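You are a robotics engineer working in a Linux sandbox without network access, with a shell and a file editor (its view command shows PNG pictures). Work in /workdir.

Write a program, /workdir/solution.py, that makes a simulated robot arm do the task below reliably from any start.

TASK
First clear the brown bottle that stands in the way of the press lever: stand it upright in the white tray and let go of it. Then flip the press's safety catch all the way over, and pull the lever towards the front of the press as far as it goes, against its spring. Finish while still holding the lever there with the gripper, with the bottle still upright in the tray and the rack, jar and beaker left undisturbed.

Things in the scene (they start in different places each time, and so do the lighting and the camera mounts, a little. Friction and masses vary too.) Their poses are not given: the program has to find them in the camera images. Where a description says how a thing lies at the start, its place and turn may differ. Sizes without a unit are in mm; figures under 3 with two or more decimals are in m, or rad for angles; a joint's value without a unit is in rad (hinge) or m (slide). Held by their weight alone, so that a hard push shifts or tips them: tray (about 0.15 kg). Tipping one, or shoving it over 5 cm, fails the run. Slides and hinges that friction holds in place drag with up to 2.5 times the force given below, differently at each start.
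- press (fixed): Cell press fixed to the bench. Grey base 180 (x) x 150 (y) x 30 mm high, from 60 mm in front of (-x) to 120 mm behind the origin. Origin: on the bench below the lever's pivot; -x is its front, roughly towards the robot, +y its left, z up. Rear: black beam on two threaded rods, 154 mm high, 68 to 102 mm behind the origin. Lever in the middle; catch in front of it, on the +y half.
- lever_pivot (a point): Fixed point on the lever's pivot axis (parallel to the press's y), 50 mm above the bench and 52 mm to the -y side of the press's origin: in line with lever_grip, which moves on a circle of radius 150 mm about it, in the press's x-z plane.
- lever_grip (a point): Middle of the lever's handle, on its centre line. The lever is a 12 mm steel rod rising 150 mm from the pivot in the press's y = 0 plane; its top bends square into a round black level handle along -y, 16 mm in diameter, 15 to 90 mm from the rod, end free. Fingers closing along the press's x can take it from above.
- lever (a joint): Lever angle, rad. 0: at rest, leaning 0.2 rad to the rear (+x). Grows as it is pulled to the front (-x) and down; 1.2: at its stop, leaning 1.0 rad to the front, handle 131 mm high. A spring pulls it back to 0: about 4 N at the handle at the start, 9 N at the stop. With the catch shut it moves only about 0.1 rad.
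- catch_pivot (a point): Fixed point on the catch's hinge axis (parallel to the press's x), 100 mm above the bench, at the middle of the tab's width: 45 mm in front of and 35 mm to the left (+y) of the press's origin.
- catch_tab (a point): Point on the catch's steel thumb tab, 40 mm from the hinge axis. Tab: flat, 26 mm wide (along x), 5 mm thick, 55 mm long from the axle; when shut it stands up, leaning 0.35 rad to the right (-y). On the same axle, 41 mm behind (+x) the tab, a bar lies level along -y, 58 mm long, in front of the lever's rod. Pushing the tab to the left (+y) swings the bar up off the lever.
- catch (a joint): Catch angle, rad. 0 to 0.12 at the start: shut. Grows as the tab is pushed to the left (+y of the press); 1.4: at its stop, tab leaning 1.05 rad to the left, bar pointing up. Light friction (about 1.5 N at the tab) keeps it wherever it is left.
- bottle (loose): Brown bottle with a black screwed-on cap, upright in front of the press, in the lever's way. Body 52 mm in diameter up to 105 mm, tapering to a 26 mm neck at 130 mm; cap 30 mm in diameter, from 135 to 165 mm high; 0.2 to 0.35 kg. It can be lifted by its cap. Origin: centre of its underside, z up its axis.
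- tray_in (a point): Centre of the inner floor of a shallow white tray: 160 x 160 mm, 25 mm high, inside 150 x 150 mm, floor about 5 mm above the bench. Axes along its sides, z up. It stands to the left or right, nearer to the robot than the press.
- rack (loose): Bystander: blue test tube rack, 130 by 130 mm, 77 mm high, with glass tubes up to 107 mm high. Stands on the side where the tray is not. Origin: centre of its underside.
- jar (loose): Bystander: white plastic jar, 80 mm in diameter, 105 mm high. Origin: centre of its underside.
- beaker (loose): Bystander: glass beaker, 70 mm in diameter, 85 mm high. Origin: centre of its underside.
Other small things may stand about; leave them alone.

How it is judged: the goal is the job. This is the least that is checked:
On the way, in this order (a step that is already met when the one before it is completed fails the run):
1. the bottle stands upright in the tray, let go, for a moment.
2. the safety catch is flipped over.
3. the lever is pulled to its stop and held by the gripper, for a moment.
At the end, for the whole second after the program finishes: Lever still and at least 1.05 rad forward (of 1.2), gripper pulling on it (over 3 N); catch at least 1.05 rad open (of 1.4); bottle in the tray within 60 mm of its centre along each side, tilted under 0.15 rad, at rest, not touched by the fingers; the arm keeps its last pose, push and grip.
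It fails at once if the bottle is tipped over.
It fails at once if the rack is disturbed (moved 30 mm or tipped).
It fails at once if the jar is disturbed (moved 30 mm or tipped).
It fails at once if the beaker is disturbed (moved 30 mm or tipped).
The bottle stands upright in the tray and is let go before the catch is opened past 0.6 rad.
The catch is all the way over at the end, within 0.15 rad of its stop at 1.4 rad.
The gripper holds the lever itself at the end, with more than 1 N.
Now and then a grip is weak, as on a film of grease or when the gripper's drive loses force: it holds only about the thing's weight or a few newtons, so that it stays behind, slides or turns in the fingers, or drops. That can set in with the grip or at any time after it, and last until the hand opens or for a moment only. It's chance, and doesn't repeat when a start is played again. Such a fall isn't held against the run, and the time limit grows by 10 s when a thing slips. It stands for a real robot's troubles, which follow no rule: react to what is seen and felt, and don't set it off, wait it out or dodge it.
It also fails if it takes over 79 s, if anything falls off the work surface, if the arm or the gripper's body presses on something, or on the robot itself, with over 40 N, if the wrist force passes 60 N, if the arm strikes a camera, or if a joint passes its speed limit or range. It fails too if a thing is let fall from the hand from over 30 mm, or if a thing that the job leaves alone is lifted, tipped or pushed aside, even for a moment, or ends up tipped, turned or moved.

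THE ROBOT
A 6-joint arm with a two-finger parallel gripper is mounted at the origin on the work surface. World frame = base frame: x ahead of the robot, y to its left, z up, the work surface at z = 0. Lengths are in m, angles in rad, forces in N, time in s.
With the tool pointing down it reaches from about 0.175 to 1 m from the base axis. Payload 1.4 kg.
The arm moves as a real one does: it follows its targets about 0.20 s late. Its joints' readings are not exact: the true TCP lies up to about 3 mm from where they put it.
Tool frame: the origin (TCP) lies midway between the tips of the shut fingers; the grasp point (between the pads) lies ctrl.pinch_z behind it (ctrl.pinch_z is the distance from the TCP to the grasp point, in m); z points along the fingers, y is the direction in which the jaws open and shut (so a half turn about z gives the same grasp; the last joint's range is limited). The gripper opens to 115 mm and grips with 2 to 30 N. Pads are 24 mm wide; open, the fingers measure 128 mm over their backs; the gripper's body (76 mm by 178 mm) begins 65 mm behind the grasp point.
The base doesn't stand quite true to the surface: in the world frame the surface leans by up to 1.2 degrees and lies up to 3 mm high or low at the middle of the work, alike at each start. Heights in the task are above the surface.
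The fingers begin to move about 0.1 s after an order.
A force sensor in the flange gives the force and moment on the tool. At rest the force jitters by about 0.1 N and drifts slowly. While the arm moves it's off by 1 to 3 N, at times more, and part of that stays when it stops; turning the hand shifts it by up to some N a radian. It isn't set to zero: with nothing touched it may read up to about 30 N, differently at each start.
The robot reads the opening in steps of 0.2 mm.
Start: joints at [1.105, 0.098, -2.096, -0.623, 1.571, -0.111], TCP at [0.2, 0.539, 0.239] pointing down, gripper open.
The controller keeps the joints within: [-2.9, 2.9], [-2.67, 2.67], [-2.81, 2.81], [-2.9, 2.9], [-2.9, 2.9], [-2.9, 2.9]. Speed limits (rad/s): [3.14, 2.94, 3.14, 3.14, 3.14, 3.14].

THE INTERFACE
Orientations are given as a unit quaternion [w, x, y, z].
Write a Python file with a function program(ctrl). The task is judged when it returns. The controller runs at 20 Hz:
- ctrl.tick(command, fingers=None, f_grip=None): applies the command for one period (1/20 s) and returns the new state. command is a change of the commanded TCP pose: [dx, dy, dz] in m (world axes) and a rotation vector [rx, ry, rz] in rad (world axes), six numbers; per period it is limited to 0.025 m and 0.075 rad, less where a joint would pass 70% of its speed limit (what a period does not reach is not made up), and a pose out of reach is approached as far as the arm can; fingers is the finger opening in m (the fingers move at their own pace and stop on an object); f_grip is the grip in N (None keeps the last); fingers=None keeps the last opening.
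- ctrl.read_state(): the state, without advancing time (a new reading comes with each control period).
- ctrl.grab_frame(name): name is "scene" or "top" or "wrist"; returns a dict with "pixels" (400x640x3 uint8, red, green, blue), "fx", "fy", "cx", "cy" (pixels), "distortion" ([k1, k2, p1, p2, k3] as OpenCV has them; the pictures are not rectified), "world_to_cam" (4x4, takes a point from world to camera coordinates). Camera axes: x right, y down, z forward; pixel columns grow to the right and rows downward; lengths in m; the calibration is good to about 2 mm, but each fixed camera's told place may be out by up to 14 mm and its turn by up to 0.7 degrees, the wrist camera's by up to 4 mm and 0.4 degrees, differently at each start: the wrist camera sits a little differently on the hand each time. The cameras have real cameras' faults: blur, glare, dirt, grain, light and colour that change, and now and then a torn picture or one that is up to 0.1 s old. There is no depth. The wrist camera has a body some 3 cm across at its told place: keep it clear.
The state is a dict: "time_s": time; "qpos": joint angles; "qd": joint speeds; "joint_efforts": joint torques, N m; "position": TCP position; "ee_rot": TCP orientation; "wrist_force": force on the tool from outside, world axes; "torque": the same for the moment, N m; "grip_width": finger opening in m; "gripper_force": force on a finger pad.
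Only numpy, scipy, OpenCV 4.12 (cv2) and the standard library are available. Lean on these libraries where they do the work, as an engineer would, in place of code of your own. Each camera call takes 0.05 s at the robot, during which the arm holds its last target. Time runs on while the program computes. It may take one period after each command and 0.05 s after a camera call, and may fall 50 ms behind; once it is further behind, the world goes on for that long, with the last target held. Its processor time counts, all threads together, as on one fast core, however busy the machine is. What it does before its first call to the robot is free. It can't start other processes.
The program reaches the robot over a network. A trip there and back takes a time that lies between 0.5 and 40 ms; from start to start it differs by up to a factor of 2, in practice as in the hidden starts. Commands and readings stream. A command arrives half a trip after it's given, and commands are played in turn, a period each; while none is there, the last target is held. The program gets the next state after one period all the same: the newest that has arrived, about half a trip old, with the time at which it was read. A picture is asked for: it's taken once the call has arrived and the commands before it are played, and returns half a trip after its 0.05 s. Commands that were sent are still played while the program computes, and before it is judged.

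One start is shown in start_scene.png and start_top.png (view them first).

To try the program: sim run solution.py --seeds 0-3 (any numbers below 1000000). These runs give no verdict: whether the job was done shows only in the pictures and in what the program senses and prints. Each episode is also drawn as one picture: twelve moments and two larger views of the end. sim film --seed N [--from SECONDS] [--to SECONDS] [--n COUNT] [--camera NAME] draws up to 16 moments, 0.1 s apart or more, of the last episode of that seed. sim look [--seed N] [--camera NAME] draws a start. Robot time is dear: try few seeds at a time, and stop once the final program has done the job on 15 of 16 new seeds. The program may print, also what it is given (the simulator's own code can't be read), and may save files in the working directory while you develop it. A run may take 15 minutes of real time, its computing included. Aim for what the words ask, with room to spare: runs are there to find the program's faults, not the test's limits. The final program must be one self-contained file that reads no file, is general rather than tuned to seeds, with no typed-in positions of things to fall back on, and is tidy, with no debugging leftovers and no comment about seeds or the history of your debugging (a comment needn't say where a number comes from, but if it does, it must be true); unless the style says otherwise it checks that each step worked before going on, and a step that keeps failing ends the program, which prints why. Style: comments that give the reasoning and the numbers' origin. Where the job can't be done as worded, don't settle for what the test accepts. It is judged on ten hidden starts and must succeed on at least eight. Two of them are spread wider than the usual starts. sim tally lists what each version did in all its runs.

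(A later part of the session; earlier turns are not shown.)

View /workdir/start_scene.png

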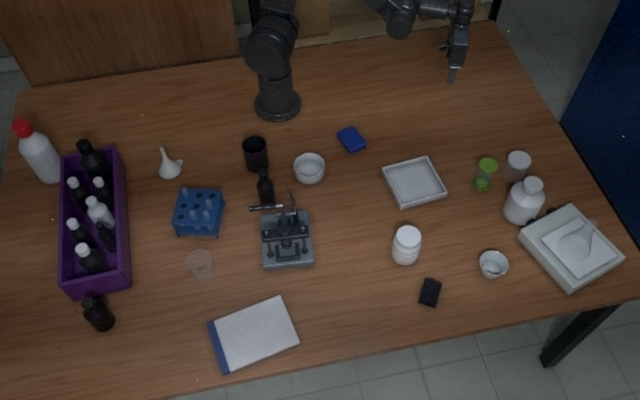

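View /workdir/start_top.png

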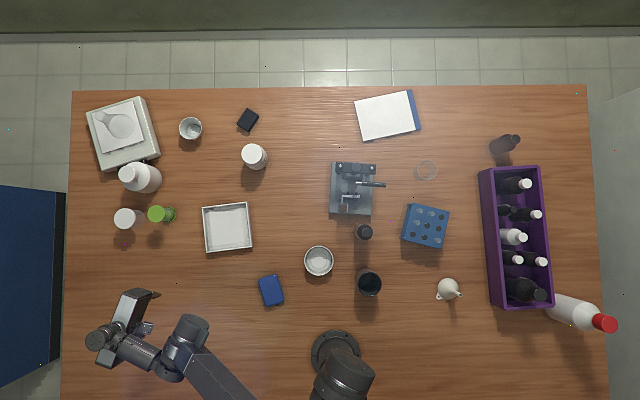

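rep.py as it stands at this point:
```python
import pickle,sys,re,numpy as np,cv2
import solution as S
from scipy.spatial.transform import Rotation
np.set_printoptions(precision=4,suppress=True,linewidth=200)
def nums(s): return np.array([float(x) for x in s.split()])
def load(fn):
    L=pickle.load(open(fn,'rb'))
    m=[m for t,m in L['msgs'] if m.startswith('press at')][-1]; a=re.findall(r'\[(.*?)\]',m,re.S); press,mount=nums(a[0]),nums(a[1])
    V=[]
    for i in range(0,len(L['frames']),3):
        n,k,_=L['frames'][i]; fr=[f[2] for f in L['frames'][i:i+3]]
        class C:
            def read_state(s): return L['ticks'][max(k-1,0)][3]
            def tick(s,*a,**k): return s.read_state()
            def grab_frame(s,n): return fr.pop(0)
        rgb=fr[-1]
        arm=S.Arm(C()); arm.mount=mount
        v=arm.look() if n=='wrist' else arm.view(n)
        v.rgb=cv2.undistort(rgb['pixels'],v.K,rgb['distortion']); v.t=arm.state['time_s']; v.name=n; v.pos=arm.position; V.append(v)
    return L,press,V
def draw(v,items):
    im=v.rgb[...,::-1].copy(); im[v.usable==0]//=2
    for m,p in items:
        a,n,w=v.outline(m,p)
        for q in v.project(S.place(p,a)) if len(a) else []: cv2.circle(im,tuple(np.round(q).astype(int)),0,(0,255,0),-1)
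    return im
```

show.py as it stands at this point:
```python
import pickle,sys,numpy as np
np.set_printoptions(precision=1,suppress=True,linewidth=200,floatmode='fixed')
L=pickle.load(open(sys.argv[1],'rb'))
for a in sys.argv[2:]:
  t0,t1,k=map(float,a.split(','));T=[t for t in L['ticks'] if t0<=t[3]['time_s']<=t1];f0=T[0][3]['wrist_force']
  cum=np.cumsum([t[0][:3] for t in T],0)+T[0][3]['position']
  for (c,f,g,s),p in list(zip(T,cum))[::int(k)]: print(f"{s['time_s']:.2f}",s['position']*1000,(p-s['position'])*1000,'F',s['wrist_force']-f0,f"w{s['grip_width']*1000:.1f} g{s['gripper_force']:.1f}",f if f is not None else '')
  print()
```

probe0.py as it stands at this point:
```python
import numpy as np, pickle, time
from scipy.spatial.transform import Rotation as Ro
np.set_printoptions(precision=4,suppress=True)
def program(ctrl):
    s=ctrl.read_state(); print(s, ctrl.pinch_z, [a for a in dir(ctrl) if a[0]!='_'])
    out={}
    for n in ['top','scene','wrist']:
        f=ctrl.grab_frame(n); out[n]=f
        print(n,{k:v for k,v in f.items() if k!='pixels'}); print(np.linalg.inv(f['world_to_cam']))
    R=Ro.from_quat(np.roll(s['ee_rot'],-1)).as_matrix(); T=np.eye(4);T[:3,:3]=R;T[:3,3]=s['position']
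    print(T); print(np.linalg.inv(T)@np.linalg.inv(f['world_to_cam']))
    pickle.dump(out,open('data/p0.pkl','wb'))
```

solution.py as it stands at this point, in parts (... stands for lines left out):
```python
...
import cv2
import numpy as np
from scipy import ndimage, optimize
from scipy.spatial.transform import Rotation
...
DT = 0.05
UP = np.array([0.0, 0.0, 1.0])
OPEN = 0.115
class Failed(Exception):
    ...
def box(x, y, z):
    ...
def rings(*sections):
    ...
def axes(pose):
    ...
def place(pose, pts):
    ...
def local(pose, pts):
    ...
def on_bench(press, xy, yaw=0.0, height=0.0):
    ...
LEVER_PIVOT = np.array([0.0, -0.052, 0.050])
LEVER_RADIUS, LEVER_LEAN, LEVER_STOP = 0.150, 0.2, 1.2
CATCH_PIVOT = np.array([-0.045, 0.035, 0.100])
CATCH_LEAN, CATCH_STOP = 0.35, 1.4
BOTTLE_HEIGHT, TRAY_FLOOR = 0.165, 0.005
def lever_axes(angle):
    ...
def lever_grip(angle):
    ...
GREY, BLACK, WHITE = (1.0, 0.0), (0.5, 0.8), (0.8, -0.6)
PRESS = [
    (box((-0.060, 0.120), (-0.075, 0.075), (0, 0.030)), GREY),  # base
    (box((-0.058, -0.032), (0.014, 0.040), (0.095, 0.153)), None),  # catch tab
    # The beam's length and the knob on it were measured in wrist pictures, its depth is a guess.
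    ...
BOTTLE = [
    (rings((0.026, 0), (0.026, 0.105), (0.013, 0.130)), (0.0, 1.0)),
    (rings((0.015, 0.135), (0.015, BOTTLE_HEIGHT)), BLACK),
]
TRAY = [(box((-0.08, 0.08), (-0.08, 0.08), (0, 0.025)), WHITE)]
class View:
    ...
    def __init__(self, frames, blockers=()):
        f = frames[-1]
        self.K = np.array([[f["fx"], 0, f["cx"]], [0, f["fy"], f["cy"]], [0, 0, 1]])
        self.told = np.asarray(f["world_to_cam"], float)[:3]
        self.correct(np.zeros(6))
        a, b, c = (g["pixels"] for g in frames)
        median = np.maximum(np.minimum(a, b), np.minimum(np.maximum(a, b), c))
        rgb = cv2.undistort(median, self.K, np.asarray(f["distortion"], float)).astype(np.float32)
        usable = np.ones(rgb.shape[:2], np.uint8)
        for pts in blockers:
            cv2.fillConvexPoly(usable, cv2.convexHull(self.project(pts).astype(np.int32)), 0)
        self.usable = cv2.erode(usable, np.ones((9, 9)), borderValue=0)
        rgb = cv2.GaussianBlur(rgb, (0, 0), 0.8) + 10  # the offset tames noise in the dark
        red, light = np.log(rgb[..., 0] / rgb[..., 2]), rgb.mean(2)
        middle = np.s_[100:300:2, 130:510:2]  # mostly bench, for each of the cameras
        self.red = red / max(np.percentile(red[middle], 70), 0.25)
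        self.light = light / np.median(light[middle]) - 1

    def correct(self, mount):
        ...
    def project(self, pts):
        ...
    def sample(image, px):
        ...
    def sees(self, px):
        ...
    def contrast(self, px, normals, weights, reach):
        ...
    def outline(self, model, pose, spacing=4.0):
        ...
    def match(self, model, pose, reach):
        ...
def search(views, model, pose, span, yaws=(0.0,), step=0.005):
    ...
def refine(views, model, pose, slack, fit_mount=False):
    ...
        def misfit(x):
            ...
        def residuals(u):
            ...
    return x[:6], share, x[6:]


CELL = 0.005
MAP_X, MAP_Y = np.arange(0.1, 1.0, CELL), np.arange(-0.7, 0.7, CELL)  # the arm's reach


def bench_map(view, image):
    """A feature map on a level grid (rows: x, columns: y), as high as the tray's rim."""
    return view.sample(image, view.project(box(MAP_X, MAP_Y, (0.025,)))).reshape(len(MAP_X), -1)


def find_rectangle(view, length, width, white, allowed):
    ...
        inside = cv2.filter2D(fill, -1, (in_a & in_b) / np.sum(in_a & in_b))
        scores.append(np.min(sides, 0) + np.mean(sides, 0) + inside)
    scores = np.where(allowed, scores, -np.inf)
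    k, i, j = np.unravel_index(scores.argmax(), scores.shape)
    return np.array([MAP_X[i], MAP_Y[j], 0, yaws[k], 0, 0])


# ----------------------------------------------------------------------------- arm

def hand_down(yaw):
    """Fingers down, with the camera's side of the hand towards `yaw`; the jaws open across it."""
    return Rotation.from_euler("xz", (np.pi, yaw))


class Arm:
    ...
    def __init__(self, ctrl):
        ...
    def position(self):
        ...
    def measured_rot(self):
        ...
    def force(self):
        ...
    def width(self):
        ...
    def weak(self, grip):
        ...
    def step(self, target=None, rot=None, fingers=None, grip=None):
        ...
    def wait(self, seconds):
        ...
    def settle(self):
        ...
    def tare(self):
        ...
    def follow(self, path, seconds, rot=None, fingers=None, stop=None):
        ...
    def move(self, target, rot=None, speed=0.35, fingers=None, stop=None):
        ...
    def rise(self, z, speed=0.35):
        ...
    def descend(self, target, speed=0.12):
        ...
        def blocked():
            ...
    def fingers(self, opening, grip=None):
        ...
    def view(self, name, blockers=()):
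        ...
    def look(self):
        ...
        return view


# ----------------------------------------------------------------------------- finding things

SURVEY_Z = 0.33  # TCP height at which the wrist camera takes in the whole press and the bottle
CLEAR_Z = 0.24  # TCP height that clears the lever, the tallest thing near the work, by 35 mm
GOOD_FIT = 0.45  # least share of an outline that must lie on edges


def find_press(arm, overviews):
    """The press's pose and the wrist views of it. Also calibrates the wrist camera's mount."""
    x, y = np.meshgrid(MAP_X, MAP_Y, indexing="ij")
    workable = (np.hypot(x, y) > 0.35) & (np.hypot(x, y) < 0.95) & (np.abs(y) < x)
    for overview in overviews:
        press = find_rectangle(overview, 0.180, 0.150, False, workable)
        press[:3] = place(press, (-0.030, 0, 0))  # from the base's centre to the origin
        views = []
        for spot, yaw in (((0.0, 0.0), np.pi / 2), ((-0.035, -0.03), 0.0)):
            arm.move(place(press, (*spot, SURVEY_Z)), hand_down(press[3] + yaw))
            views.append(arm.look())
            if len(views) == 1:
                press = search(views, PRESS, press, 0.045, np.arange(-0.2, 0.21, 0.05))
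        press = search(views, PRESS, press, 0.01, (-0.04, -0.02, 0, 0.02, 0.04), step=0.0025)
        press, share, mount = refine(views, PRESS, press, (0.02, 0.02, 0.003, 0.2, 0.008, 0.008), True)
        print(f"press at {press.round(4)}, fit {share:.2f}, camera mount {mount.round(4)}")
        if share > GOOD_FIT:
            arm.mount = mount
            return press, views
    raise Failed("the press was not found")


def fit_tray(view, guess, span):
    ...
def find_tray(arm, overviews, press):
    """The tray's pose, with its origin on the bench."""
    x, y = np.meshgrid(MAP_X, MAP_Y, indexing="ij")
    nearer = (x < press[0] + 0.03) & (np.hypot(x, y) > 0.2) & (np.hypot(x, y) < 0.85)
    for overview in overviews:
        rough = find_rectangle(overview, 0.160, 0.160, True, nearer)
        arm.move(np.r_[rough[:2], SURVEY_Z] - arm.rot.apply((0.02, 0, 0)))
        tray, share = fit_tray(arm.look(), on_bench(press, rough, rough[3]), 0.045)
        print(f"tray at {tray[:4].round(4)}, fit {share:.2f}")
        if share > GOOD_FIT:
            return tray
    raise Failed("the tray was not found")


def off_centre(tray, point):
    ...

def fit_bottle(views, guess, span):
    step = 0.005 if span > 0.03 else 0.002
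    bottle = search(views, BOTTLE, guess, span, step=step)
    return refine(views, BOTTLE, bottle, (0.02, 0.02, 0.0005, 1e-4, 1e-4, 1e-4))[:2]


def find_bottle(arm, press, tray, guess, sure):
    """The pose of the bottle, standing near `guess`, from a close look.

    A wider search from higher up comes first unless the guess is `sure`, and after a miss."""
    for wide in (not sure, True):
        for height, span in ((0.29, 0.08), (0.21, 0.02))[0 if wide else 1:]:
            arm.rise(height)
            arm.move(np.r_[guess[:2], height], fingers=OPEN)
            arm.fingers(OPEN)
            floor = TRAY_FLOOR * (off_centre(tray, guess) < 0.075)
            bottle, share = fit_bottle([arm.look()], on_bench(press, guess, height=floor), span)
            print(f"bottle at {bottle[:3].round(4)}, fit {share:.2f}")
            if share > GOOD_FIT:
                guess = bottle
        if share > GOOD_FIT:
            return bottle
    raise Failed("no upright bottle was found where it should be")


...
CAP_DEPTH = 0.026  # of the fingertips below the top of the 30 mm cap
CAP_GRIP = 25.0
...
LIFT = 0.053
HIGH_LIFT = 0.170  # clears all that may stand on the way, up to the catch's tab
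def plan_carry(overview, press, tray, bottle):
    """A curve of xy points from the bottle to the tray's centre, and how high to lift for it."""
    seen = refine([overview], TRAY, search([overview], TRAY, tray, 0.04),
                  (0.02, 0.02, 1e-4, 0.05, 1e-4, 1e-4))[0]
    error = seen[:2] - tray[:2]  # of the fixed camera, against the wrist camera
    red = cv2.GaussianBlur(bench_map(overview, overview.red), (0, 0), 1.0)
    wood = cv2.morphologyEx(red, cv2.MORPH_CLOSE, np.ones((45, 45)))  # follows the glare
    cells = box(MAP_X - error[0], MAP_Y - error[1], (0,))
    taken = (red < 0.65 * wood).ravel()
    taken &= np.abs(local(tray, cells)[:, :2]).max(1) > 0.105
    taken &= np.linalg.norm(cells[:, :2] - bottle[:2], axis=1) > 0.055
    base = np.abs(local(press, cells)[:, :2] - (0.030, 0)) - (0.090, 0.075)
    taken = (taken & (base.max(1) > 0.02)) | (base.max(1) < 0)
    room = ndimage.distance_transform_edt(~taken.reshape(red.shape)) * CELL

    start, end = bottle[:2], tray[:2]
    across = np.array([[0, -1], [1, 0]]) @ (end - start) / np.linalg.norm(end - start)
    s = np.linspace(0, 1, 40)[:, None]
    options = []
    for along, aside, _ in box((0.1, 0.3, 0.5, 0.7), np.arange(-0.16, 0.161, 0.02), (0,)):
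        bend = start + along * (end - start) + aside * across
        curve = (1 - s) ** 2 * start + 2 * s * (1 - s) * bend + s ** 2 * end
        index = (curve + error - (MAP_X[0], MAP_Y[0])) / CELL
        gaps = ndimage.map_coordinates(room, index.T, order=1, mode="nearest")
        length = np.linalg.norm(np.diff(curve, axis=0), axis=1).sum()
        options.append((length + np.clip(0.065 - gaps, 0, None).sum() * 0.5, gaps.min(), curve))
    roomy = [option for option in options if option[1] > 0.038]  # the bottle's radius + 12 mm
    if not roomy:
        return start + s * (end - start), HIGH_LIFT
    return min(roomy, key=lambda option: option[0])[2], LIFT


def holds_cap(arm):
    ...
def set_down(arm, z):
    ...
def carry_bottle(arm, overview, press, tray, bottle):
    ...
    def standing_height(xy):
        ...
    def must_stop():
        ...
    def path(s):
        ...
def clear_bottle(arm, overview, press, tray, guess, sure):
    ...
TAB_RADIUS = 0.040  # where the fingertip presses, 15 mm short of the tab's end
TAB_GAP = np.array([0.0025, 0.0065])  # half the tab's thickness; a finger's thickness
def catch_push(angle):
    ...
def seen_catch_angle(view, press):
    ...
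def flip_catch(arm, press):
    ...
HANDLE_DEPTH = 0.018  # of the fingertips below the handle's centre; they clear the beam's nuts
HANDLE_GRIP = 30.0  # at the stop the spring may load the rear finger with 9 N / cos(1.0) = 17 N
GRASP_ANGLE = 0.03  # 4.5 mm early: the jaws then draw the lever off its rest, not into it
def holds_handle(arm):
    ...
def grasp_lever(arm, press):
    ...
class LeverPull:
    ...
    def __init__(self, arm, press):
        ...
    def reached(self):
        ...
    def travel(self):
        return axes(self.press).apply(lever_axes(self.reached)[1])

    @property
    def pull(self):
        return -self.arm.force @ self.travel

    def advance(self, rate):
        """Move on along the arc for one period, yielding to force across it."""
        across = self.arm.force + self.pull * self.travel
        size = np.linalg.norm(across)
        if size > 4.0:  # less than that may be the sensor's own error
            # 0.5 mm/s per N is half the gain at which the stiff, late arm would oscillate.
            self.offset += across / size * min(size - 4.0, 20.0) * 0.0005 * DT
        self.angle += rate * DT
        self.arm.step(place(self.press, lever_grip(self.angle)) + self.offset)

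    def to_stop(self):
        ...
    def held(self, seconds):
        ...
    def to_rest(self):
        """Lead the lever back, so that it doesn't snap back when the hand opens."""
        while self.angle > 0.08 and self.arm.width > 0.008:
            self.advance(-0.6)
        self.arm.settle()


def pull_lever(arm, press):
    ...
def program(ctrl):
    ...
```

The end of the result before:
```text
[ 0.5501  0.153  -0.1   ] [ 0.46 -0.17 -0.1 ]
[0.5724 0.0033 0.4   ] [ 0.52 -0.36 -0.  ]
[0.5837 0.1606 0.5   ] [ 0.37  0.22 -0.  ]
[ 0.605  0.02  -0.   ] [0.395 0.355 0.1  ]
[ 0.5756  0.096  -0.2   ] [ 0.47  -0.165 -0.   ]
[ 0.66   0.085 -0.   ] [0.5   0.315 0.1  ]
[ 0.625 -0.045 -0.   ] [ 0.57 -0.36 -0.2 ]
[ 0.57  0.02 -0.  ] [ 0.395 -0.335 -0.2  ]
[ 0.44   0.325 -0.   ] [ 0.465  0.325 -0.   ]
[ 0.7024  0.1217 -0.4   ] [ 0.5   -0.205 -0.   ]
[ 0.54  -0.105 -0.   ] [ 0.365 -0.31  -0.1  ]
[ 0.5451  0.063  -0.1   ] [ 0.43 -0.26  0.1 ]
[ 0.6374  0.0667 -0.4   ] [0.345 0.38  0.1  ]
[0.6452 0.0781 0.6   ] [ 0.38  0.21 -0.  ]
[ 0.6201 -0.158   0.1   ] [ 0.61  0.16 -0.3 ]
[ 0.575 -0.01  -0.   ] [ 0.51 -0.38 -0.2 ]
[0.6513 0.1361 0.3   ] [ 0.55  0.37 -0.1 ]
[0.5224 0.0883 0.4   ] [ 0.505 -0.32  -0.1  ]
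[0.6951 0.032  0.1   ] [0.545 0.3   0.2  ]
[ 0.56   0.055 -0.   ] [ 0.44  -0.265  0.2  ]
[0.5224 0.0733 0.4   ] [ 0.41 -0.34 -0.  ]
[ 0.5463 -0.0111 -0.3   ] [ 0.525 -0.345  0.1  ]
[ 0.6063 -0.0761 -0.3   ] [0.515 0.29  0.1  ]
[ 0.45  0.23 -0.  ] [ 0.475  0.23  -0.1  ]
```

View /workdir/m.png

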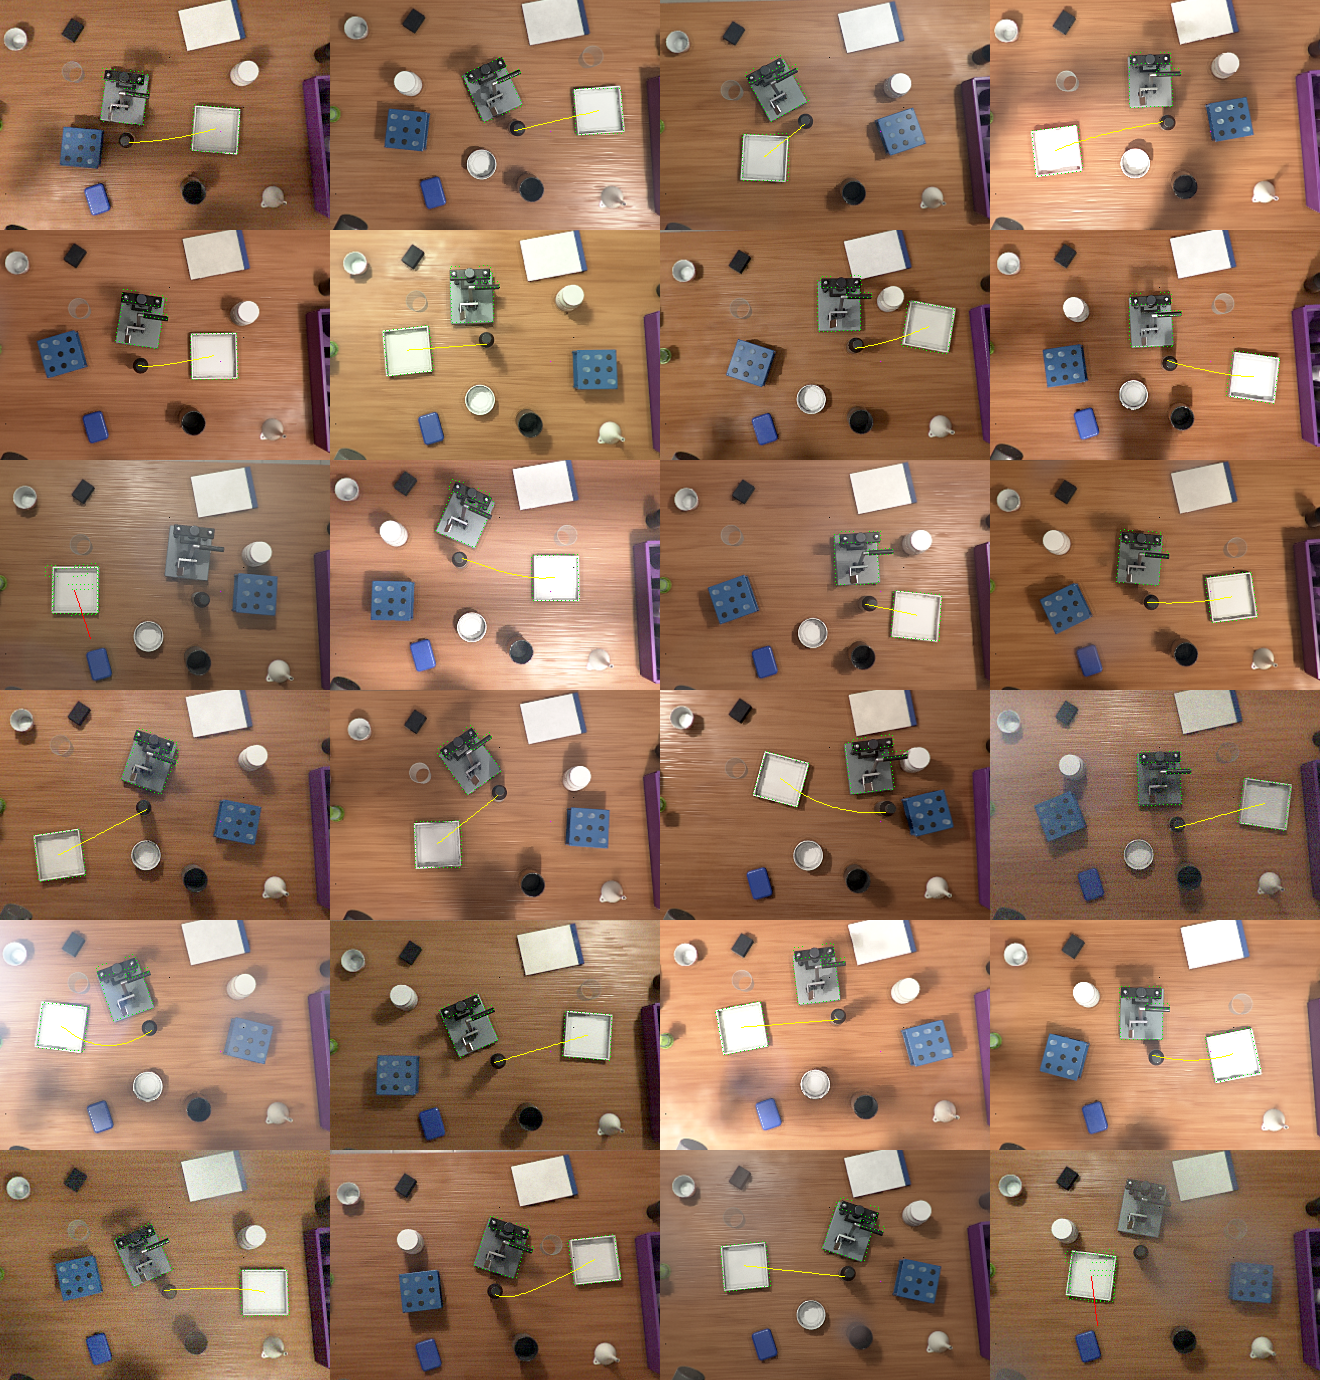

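```bash
cd /workdir; cat > ed4.py <<'E'
exec(open('ed.py').read().split("rep('''")[0])
between('def bench_map(','# ----------------------------------------------------------------------------- arm','''def bench_maps(view):
    """`red` and `light` on a level grid (rows: x, columns: y) as high as the tray's rim.

    Both are taken relative to the bench close by, since glare washes out parts of the picture."""
    px = view.project(box(MAP_X, MAP_Y, (0.025,)))
    red, light = (view.sample(m, px).reshape(len(MAP_X), -1) for m in (view.red, view.light))
    wider_than_things = np.ones((45, 45))
    wood = cv2.morphologyEx(cv2.GaussianBlur(red, (0, 0), 1.5), cv2.MORPH_CLOSE, wider_than_things)
    red = red / np.maximum(wood, 0.4)
    bench = (red > 0.7) + np.float32(1e-3)
    level = cv2.blur(light * bench, (61, 61)) / cv2.blur(bench, (61, 61))
    return red, (light + 1) / (level + 1) - 1


def rectangle_scores(view, length, width, white):
    """For each cell, how well a white or dark rectangle amid bare bench fits, and at what yaw."""
    red, light = bench_maps(view)
    plain = np.clip(1 - red, 0, 1)
    blue = np.clip(-red - 0.25, 0, 1)
    tone = np.clip(light, -0.4, 0.4) if white else -2 * np.clip(light, -0.1, 0.7)
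    fill = 0.5 * plain + tone - 2 * blue
    u, v = np.meshgrid(*[np.arange(-26, 27) * CELL] * 2, indexing="ij")
    yaws = np.arange(-0.8, 0.81, 0.1)  # any square, and a press that roughly faces the robot
    scores = []
    for yaw in yaws:
        a, b = u * np.cos(yaw) + v * np.sin(yaw), v * np.cos(yaw) - u * np.sin(yaw)
        in_a, in_b = np.abs(a) < length / 2, np.abs(b) < width / 2
        sides = []
        for beyond, band in ((a - length / 2, in_b), (-a - length / 2, in_b),
                             (b - width / 2, in_a), (-b - width / 2, in_a)):
            kernel = band * (np.abs(beyond) < 0.02) * -np.tanh(beyond / CELL)
            sides.append(cv2.filter2D(plain, -1, kernel / kernel[kernel > 0].sum()))
        inside = cv2.filter2D(fill, -1, (in_a & in_b) / np.sum(in_a & in_b))
        scores.append(np.min(sides, 0) + np.mean(sides, 0) + inside)
    return np.max(scores, 0), yaws[np.argmax(scores, 0)]


def rough_rectangles(overviews, length, width, white, allowed):
    """Yield the three likeliest places of a rectangle, by the votes of the fixed cameras."""
    maps = [rectangle_scores(view, length, width, white) for view in overviews]
    # Each camera's calibration may put it 30 mm off, so their peaks need only be that near.
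    votes = sum(ndimage.maximum_filter(score, 9) + 0.1 * score for score, _ in maps)
    votes[~allowed] = -np.inf
    for _ in range(3):
        i, j = np.unravel_index(votes.argmax(), votes.shape)
        near = np.hypot(MAP_X[:, None] - MAP_X[i], MAP_Y - MAP_Y[j])
        score, yaws = max(maps, key=lambda m: m[0][near < 0.04].max())
        i, j = np.unravel_index(np.where(near < 0.04, score, -np.inf).argmax(), score.shape)
        yield np.array([MAP_X[i], MAP_Y[j], 0, yaws[i, j], 0, 0])
        votes[near < 0.08] = -np.inf


''')
rep('''    for overview in overviews:
        press = find_rectangle(overview, 0.180, 0.150, False, workable)
''','''    for press in rough_rectangles(overviews, 0.180, 0.150, False, workable):
''')
rep('''    for overview in overviews:
        rough = find_rectangle(overview, 0.160, 0.160, True, nearer)
''','''    for rough in rough_rectangles(overviews, 0.160, 0.160, True, nearer):
''')
rep("(x < press[0] + 0.03)","(x < press[0] + 0.120)")
rep('''    red = cv2.GaussianBlur(bench_map(overview, overview.red), (0, 0), 1.0)
    wood = cv2.morphologyEx(red, cv2.MORPH_CLOSE, np.ones((45, 45)))  # follows the glare
''','''    red = cv2.GaussianBlur(bench_maps(overview)[0], (0, 0), 1.0)
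''')
rep("(red < 0.65 * wood)","(red < 0.65)")
rep('''GOOD_FIT = 0.45  # least share of an outline that must lie on edges
''','''# Least share of an outline that must lie on edges. In trials the right fits of the press and the
# tray scored over 0.7 and those of the glossy bottle over 0.6; wrong fits scored up to 0.4.
GOOD_FIT, GOOD_BOTTLE_FIT = 0.55, 0.45
''')
i=s.index('def find_bottle'); s=s[:i]+s[i:].replace('GOOD_FIT','GOOD_BOTTLE_FIT')
open('solution.py','w').write(s)
E
python3 ed4.py; for s in $(seq 100 123); do sim look --seed $s --camera scene | cut -d' ' -f2; done > looks2.txt
cat > t8.py <<'E'
from rep import *
import glob,time
x,y=np.meshgrid(S.MAP_X,S.MAP_Y,indexing='ij')
W=(np.hypot(x, y) > 0.35) & (np.hypot(x, y) < 0.95) & (np.abs(y) < x); N=(np.hypot(x, y) > 0.2) & (np.hypot(x, y) < 0.85)
def marg(v,a,al):
    s,_=S.rectangle_scores(v,*a); s[~al]=-9; i,j=np.unravel_index(s.argmax(),s.shape); b=s.max(); s[np.hypot(x-x[i,j],y-y[i,j])<.08]=-9
    return f'({x[i,j]:.2f},{y[i,j]:+.2f}) {b:.2f}/{s.max():.2f}'
F=pickle.load(open('data/p0.pkl','rb')); sets=[]
for a,b in zip(open('looks.txt').read().split(),open('looks2.txt').read().split()):
    vs=[]
    for n,fn in(('top',a),('scene',b)):
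        f=dict(F[n]);f['pixels']=cv2.imread(fn)[...,::-1].copy(); vs.append(S.View([f]*3))
    sets.append((vs,None))
for fn in sorted(glob.glob('data/r_*')):
    L,press,V=load(fn); sets.append((V[:2],press))
for vs,pr in sets:
    print('P',*[marg(v,(.18,.15,False),W) for v in vs],' T',*[marg(v,(.16,.16,True),N) for v in vs],end=' ')
    if pr is not None:
        p=next(S.rough_rectangles(vs,.18,.15,False,W));p[:3]=S.place(p,(-.03,0,0)); print((p-pr)[[0,1,3]],end='')
    print()
E
python3 t8.py; python3 show.py data/r_4813634367.pkl 15.6,19.5,3 48.1,52,3
```

```text
P (0.58,+0.15) 1.62/0.83 (0.61,+0.11) 1.17/0.78  T (0.46,-0.17) 2.40/1.55 (0.50,-0.19) 2.15/0.97 
P (0.60,+0.02) 2.05/0.72 (0.60,+0.03) 1.51/0.87  T (0.52,-0.36) 2.30/1.33 (0.52,-0.32) 1.54/1.16 
P (0.61,+0.18) 2.05/0.60 (0.62,+0.14) 1.40/1.36  T (0.37,+0.22) 2.52/1.41 (0.39,+0.19) 1.86/1.19 
P (0.64,+0.02) 2.01/0.89 (0.47,-0.26) 1.39/1.33  T (0.40,+0.36) 2.35/1.23 (0.40,+0.33) 1.80/1.12 
P (0.61,+0.09) 2.05/0.74 (0.58,+0.09) 1.95/0.83  T (0.47,-0.16) 2.44/1.34 (0.46,-0.17) 2.32/1.29 
P (0.69,+0.09) 1.89/0.81 (0.69,+0.11) 1.65/1.50  T (0.50,+0.32) 2.26/1.47 (0.52,+0.33) 2.09/1.37 
P (0.66,-0.04) 1.73/0.62 (0.65,-0.04) 1.69/1.05  T (0.57,-0.36) 2.37/1.37 (0.56,-0.35) 2.25/1.43 
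P (0.60,+0.02) 1.90/0.78 (0.58,+0.01) 1.36/1.24  T (0.40,-0.33) 2.49/1.46 (0.38,-0.34) 2.22/1.42 
P (0.59,-0.08) 1.58/0.86 (0.62,-0.06) 1.73/0.80  T (0.47,+0.33) 2.34/1.36 (0.52,+0.34) 2.10/1.48 
P (0.73,+0.11) 1.69/1.04 (0.71,+0.11) 1.81/0.99  T (0.50,-0.20) 2.46/1.48 (0.49,-0.20) 1.95/1.39 
P (0.57,-0.10) 1.79/0.65 (0.60,-0.09) 1.76/1.37  T (0.37,-0.31) 2.23/1.37 (0.41,-0.29) 2.16/1.25 
P (0.57,+0.06) 2.07/0.76 (0.59,+0.06) 1.91/0.76  T (0.43,-0.26) 2.22/1.36 (0.43,-0.25) 2.15/1.38 
P (0.67,+0.06) 1.68/0.87 (0.64,+0.08) 1.62/1.04  T (0.35,+0.38) 2.28/1.25 (0.34,+0.40) 1.84/1.43 
P (0.67,+0.10) 1.94/0.69 (0.70,+0.10) 1.68/1.22  T (0.38,+0.21) 2.44/1.42 (0.44,+0.23) 2.14/1.36 
P (0.65,-0.15) 1.73/0.71 (0.65,-0.14) 1.69/0.95  T (0.61,+0.16) 2.27/1.21 (0.60,+0.16) 2.13/1.14 
P (0.61,-0.01) 2.09/0.91 (0.62,-0.01) 1.82/0.95  T (0.51,-0.38) 2.11/0.95 (0.53,-0.37) 2.32/1.05 
P (0.68,+0.15) 1.19/0.88 (0.67,+0.12) 1.52/1.51  T (0.55,+0.37) 1.87/1.02 (0.57,+0.35) 1.84/1.22 
P (0.55,+0.10) 2.01/0.50 (0.58,+0.10) 1.52/0.97  T (0.51,-0.32) 2.45/1.44 (0.54,-0.31) 2.16/1.21 
P (0.73,+0.04) 1.72/0.90 (0.70,+0.05) 1.23/1.08  T (0.55,+0.30) 2.34/1.07 (0.56,+0.34) 1.81/1.36 
P (0.59,+0.05) 2.01/1.03 (0.59,+0.09) 1.29/0.90  T (0.44,-0.26) 2.29/1.34 (0.44,-0.22) 1.55/1.35 
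P (0.55,+0.09) 1.97/0.64 (0.42,-0.34) 0.96/0.93  T (0.41,-0.34) 2.43/1.35 (0.42,-0.34) 1.66/1.47 
P (0.58,-0.01) 2.20/0.86 (0.61,-0.02) 1.61/1.02  T (0.53,-0.34) 2.39/1.36 (0.54,-0.34) 2.10/1.43 
P (0.64,-0.08) 2.01/0.92 (0.54,+0.31) 0.91/0.73  T (0.52,+0.29) 2.37/1.24 (0.54,+0.31) 2.17/1.03 
P (0.72,+0.05) 1.51/0.79 (0.50,+0.21) 0.98/0.68  T (0.48,+0.24) 2.38/1.21 (0.51,+0.21) 2.05/0.72 
P (0.64,+0.03) 1.96/0.88 (0.66,+0.01) 1.73/0.75  T (0.45,+0.28) 2.51/1.48 (0.47,+0.27) 1.64/1.14 [-0.0122  0.0183  0.0024]
P (0.68,+0.01) 1.79/0.74 (0.68,+0.02) 1.69/0.87  T (0.53,-0.26) 2.29/1.36 (0.54,-0.25) 2.03/1.23 [ 0.006  -0.0137 -0.0088]
P (0.73,+0.03) 1.72/0.74 (0.70,+0.05) 1.69/0.97  T (0.50,-0.30) 2.32/1.11 (0.49,-0.29) 1.87/1.37 [ 0.0224  0.002  -0.0433]
P (0.68,+0.11) 2.04/0.69 (0.66,+0.11) 1.57/1.05  T (0.41,+0.40) 2.52/1.38 (0.40,+0.40) 2.03/1.37 [-0.0054 -0.0029 -0.0196]
P (0.63,-0.05) 1.71/0.63 (0.63,-0.06) 1.73/0.97  T (0.52,-0.31) 2.63/1.50 (0.52,-0.32) 1.76/1.28 [-0.0057 -0.0109 -0.0249]
P (0.59,-0.03) 2.08/0.71 (0.43,+0.31) 1.38/1.20  T (0.41,-0.27) 2.30/1.28 (0.43,-0.26) 1.69/1.01 [-0.0024 -0.008  -0.0065]
P (0.59,+0.05) 2.04/0.58 (0.61,+0.05) 1.62/1.01  T (0.49,-0.20) 2.23/1.35 (0.51,-0.20) 2.12/1.12 [ 0.0008 -0.0113 -0.0003]
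P (0.64,-0.04) 1.95/0.59 (0.62,-0.03) 1.20/0.81  T (0.40,+0.33) 2.49/1.41 (0.39,+0.35) 1.96/1.42 [ 0.0021 -0.0103  0.0271]
P (0.64,+0.01) 2.12/0.75 (0.61,+0.02) 1.65/0.99  T (0.51,-0.34) 2.37/1.22 (0.49,-0.34) 2.05/1.36 [0.0164 0.0012 0.0419]
P (0.59,+0.06) 2.15/0.80 (0.60,+0.08) 1.73/1.14  T (0.39,+0.24) 2.52/1.53 (0.40,+0.25) 2.04/1.24 [-0.0026  0.0002 -0.0568]
P (0.56,+0.28) 1.35/0.71 (0.59,-0.09) 1.41/0.81  T (0.56,+0.28) 2.19/0.78 (0.56,+0.27) 2.05/1.47 [-0.0166 -0.0146  0.0645]
15.60 [434.5  38.1 190.7] [-1.8  7.7  0.0] F [0.0 0.0 0.0] w29.5 g25.0 
15.75 [429.9  58.4 190.9] [-2.9 12.2 -0.1] F [ 0.1 -0.6  1.1] w29.5 g25.0 
15.90 [424.5  81.7 191.0] [ 0.4 -2.5 -0.2] F [-0.4 -0.1  0.2] w29.9 g2.0 
16.05 [420.6  98.1 191.0] [  4.4 -18.9  -0.2] F [ 0.3  1.0 -1.0] w29.9 g2.0 
16.20 [419.5 101.5 190.8] [  5.5 -22.3   0.0] F [-0.4 -0.1 -0.0] w29.9 g2.0 
16.35 [419.4 101.8 190.8] [  5.5 -22.6  -0.0] F [ 0.2 -0.2  0.1] w29.9 g2.0 
16.50 [419.4 102.0 190.8] [  5.6 -22.8  -0.0] F [0.3 0.1 0.0] w29.9 g2.0 
16.65 [419.4 102.2 190.8] [  5.6 -23.0  -1.9] F [-0.1  0.2  0.0] w29.9 g2.0 
16.80 [420.0 102.4 191.0] [  5.0 -23.2  -4.7] F [-0.1  0.5  1.0] w29.9 g2.0 
16.95 [419.8 102.4 188.3] [  5.2 -23.2  -4.7] F [0.0 0.1 0.8] w29.9 g2.0 
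17.10 [419.4 102.4 185.0] [  5.6 -23.2  -4.1] F [-0.5  0.2  1.0] w29.9 g2.0 
17.25 [419.5 102.4 182.4] [  5.4 -23.2  -4.2] F [-0.2  0.6  0.8] w29.9 g2.0 
17.40 [419.5 102.4 179.7] [  5.5 -23.2  -4.2] F [-0.1 -0.1  0.9] w29.9 g2.0 
17.55 [419.5 102.4 177.0] [  5.4 -23.2  -4.2] F [-0.4  0.5  0.1] w29.9 g2.0 
17.70 [419.5 102.4 174.3] [  5.5 -23.2  -4.2] F [-0.6  0.4  0.7] w29.9 g2.0 
17.85 [419.5 102.4 171.6] [  5.4 -23.2  -4.2] F [-0.1  0.9  0.3] w29.9 g2.0 
18.00 [419.5 102.4 168.9] [  5.5 -23.2  -4.2] F [-0.3  0.2  0.8] w29.9 g2.0 
18.15 [419.5 102.4 166.2] [  5.5 -23.2  -4.2] F [-0.4  0.4  0.4] w29.9 g2.0 
18.30 [419.5 102.4 163.5] [  5.5 -23.2  -4.2] F [-0.1  0.6  0.6] w29.9 g2.0 
18.45 [419.5 102.4 160.8] [  5.5 -23.2  -4.2] F [-0.8  0.6  1.1] w29.9 g2.0 
18.60 [419.5 102.4 158.1] [  5.5 -23.2  -4.2] F [-0.7  0.5 -0.1] w29.9 g2.0 
18.75 [419.5 102.4 155.4] [  5.5 -23.2  -4.2] F [-0.4  0.5  0.3] w29.9 g2.0 
18.90 [419.5 102.4 152.7] [  5.5 -23.2  -4.2] F [-1.1  0.5  0.7] w29.9 g2.0 
19.05 [419.5 102.4 150.0] [  5.5 -23.2  -4.2] F [-0.4  0.6  1.1] w29.9 g2.0 
19.20 [420.8 102.6 148.5] [  4.2 -23.4   1.5] F [-1.4  1.2  6.9] w29.9 g2.0 
19.35 [419.9 102.6 146.9] [  5.0 -23.4   3.0] F [-0.7  1.7  5.9] w29.9 g2.0 
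19.50 [418.5 102.3 148.3] [  6.4 -23.1   1.7] F [-0.1 -0.0  0.6] w29.9 g2.0 

48.12 [472.5   2.2 150.2] [-2.6 -0.1 -2.7] F [0.0 0.0 0.0] w15.4 g30.0 
48.27 [464.8   1.7 143.5] [-1.7 -0.0 -4.0] F [-0.8  1.0  3.0] w15.4 g30.3 
48.42 [454.7   1.7 133.3] [12.4  0.2 11.0] F [-7.3  2.1  1.8] w69.6 g2.0 
48.58 [450.8   1.8 129.0] [25.7  0.5 25.0] F [-5.9  2.8 -0.4] w115.1 g2.7 
48.73 [455.3   2.2 133.7] [31.6  0.8 28.9] F [ -2.7   2.5 -11.7] w115.1 g4.5 
48.88 [463.1   2.5 140.8] [35.3  1.1 29.1] F [  0.9   1.8 -25.8] w115.1 g9.2 
49.02 [470.0   3.2 145.3] [41.0  1.1 30.4] F [  0.2   2.3 -29.8] w115.1 g10.3 
49.17 [487.6   3.5 156.9] [36.3  1.5 23.7] F [-6.2  2.3 -5.9] w115.1 g2.7 
49.33 [502.1   3.9 164.7] [34.5  1.8 20.5] F [-7.1  1.8 -6.0] w115.1 g2.3 
49.48 [514.9   4.8 169.3] [34.7  1.7 19.2] F [-7.5  2.3 -6.1] w115.1 g2.0 
49.62 [528.5   5.7 173.9] [34.4  1.5 17.0] F [-7.4  0.8 -5.3] w106.8 g2.0 
49.77 [541.9   6.6 176.9] [34.5  1.3 15.1] F [-7.7  1.3 -5.3] w80.8 g2.0 
49.92 [555.4   7.5 178.7] [34.5  1.2 13.2] F [-7.6  1.8 -5.5] w53.8 g2.0 
50.08 [568.9   8.3 179.2] [34.4  1.2 11.3] F [-7.9  2.0 -5.8] w26.7 g2.0 
50.23 [582.0   9.0 178.6] [21.3  0.4 11.9] F [-7.1  2.6 -5.8] w15.6 g1.9 
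50.38 [587.9   9.4 177.7] [15.4  0.1 12.9] F [-8.0  1.8 -4.6] w15.2 g1.9 
50.52 [588.1   9.4 177.7] [15.1  0.1 12.9] F [-8.3  2.0 -5.4] w15.2 g2.0 
50.67 [588.4   9.4 178.0] [14.8  0.1 12.6] F [-11.8   1.4  -2.0] w27.4 g0.0 
50.83 [589.0   9.3 178.5] [14.3  0.2 12.1] F [-11.4   1.0  -2.1] w46.1 g0.0 
50.98 [589.0   9.3 178.4] [14.2  0.2 12.2] F [-11.7   0.8  -2.3] w47.9 g0.0 
51.12 [589.0   9.4 178.1] [14.3  0.1 13.8] F [-11.9   0.9  -2.5] w47.9 g0.0 
51.27 [589.1   9.4 178.2] [14.2  0.1 30.8] F [-11.9   0.9  -2.3] w47.9 g0.0 
51.42 [588.1   9.5 186.0] [15.2 -0.0 49.3] F [-11.1   1.3  -3.2] w47.9 g0.0 
51.58 [589.3   9.4 209.8] [13.9  0.1 42.7] F [-11.7   0.4  -2.6] w47.9 g0.0 
51.73 [590.5   9.3 232.9] [13.1  0.3 20.9] F [-11.6   1.2  -1.7] w47.9 g0.0 0.048
51.88 [590.1   9.3 240.6] [13.8  0.3 13.1] F [-11.4   1.3  -1.5] w47.9 g0.0
```

```bash
cd /workdir; cat > t9.py <<'E'
from rep import *
L,press,V=load('data/r_4871689664.pkl')
o=[]
for v in V[:2]:
    r,l=S.bench_maps(v); g=lambda m:cv2.cvtColor(cv2.resize(np.clip(m,0,255).astype(np.uint8)[::-1,::-1],(320,200)),cv2.COLOR_GRAY2BGR)
    o.append(np.hstack([v.rgb[...,::-1],np.vstack([g(r*150+50),g(l*128+100)])]))
cv2.imwrite('m.png',np.vstack(o))
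E
python3 t9.py
```

View /workdir/m.png

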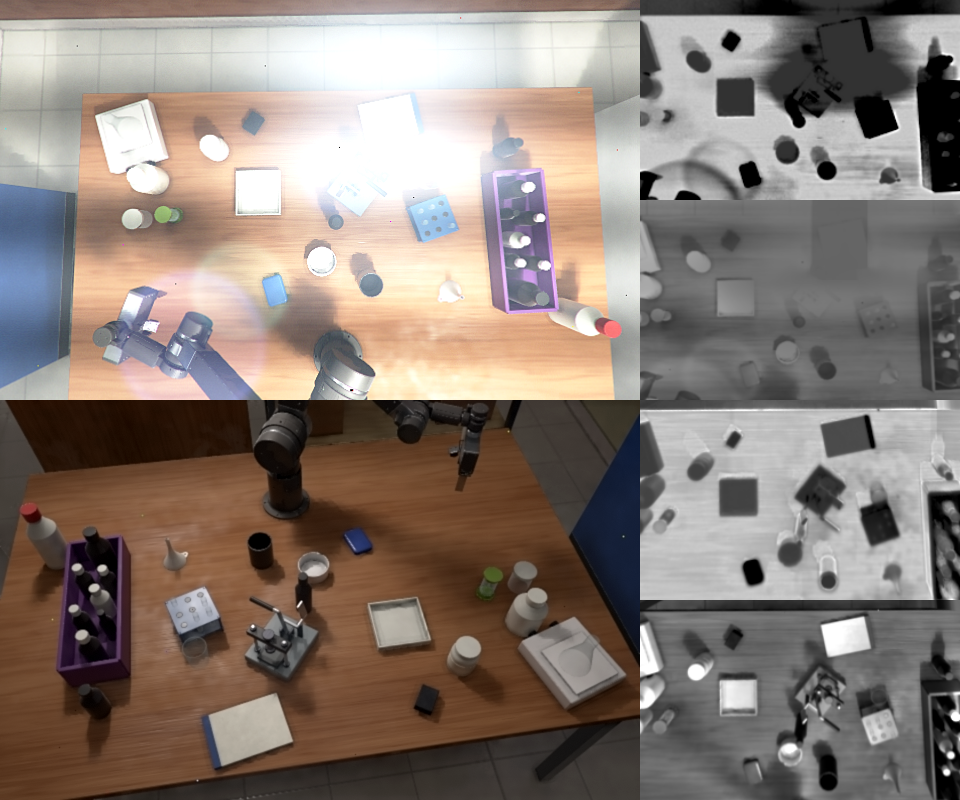

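```bash
cd /workdir; cat > ed5.py <<'E'
exec(open('ed.py').read().split("rep('''")[0])
rep('''        usable = np.ones(rgb.shape[:2], np.uint8)
''','''        # Glare blinds the camera; a white thing doesn't, at least not along its outline.
        blinded = cv2.erode((rgb.min(2) > 245).astype(np.uint8), np.ones((21, 21)))
        usable = 1 - blinded
''')
rep('''        while self.angle > 0.08 and self.arm.width > 0.008:
            self.advance(-0.6)
''','''        for _ in range(round(8.0 / DT)):
            if self.angle < 0.08 or self.arm.width < 0.008:
                break
            # A handle that has pushed the fingers apart may snag on a pad: wait while yielding.
            self.advance(-0.5 if np.linalg.norm(self.across) < 12.0 else 0.0)
''')
rep('''    def advance(self, rate):
        """Move on along the arc for one period, yielding to force across it."""
        across = self.arm.force + self.pull * self.travel
        size = np.linalg.norm(across)
''','''    @property
    def across(self):
        return self.arm.force + self.pull * self.travel

    def advance(self, rate):
        """Move on along the arc for one period, yielding to force across it."""
        size = np.linalg.norm(self.across)
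''')
rep("self.offset += across / size","self.offset += self.across / size")
open('solution.py','w').write(s)
E
python3 ed5.py; cat > t10.py <<'E'
import rep,glob,pickle,numpy as np,solution as S
rng=np.random.default_rng(1); ol=pickle.load
yy,xx=np.mgrid[:400,:640]
for fn in sorted(glob.glob('data/r_*'))[1:9]:
  L,press,V=rep.load(fn); b0=S.fit_bottle([V[5]],S.on_bench(press,V[5].pos),.02)[0]
  for k in range(3):
    c=rng.uniform((220,60),(420,280)); g=(260*np.exp(-((xx-c[0])**2+(yy-c[1])**2)/2/90**2))[...,None]
    def ld(f):
        L=ol(f)
        for n,_,fr in L['frames']:
            if n=='wrist': fr['pixels']=np.clip(fr['pixels']+g,0,255).astype(np.uint8)
        return L
    pickle.load=ld; _,_,G=rep.load(fn); pickle.load=ol
    for v in G: v.correct(np.zeros(6)) if v in G[2:4] else 0
    p=press*[1,1,0,1,0,0]+np.r_[rng.uniform(-.025,.025,2),0,rng.uniform(-.07,.07),0,0]
    p=S.search(G[2:3],S.PRESS,p,.045,np.arange(-.2,.21,.05)); p=S.search(G[2:4],S.PRESS,p,.01,(-0.04, -0.02, 0, 0.02, 0.04),step=.0025)
    p,sh,m=S.refine(G[2:4],S.PRESS,p,(0.02, 0.02, 0.003, 0.2, 0.008, 0.008),True)
    b,sb=S.fit_bottle([G[5]],S.on_bench(press,G[5].pos),.02)
    print(c.round(),round(sh,2),((S.place(p,S.lever_grip(0))-S.place(press,S.lever_grip(0)))*1e3).round(1),(p-press)[3].round(3),'bottle',round(sb,2),((b-b0)[:2]*1e3).round(1))
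E
python3 t10.py
```

```text
[322. 269.] 0.67 [ 0.  -0.2 -0.4] -0.0 bottle 0.0 [ 16.8 -13.8]
[305. 242.] 0.66 [-1.2 -0.9 -2.7] -0.006 bottle 0.0 [20.8 -1.8]
[371. 178.] 0.63 [ 0.6 -0.4 -0.8] 0.001 bottle 0.0 [-13.2  -3.8]
[311.  89.] 0.59 [ 0.6 -1.7 -0.6] 0.005 bottle 0.75 [-0.1 -0.1]
[370. 122.] 0.75 [ 0.5  1.6 -0.7] -0.004 bottle 0.77 [ 0. -0.]
[365. 179.] 0.61 [-0.   2.   2.2] 0.002 bottle 0.0 [-18.8  18.9]
[323.  85.] 0.58 [ 0.9  0.  -0.2] 0.003 bottle 0.7 [0.1 0.1]
[403.  69.] 0.64 [ 0.3 -0.1 -0.1] -0.001 bottle 0.75 [0.1 0. ]
[348. 248.] 0.64 [-1.5 -1.6 -0.6] -0.001 bottle 0.0 [6.3 1.9]
[322. 172.] 0.67 [-0.1  0.1  0. ] 0.0 bottle 0.0 [-1.5  0.4]
[357. 233.] 0.64 [-1.8 -0.8 -1. ] 0.003 bottle 0.0 [ 4.5 -5.6]
[236. 248.] 0.72 [ 0.2  0.3 -0.2] 0.003 bottle 0.69 [-0.  -0.2]
[275.  62.] 0.73 [ 0.   0.3 -3.2] 0.013 bottle 0.65 [0.1 0. ]
[276. 107.] 0.7 [-0.2 -0.4 -3.7] 0.015 bottle 0.75 [0.1 0.1]
[250. 166.] 0.67 [-0.1 -0.1 -0.5] -0.002 bottle 0.53 [0.1 0.4]
[225. 208.] 0.72 [0.1 0.1 0.1] -0.001 bottle 0.59 [0.2 0.2]
[352. 114.] 0.58 [ 2.3 -1.1 -1.9] 0.015 bottle 0.59 [ 0.  -0.3]
[233. 242.] 0.73 [ 0.1  0.1 -0. ] -0.0 bottle 0.55 [0.7 0.5]
[358.  99.] 0.71 [ 1.4  1.2 -0.7] 0.003 bottle 0.85 [-0. -0.]
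[304.  83.] 0.69 [-0.7 -0.1 -1.4] -0.008 bottle 0.73 [ 0. -0.]
[351. 155.] 0.62 [ 0.8  0.  -0.3] 0.001 bottle 0.72 [ 0.6 -0.3]
[288. 180.] 0.64 [-1.3 -0.2 -2.7] 0.006 bottle 0.4 [0.6 1. ]
[271.  76.] 0.75 [ 0.1 -0.1 -2.9] 0.016 bottle 0.64 [-0.1  0. ]
[246. 143.] 0.69 [-0.6 -0.4 -3.4] 0.006 bottle 0.62 [-0.1  0.1]
```

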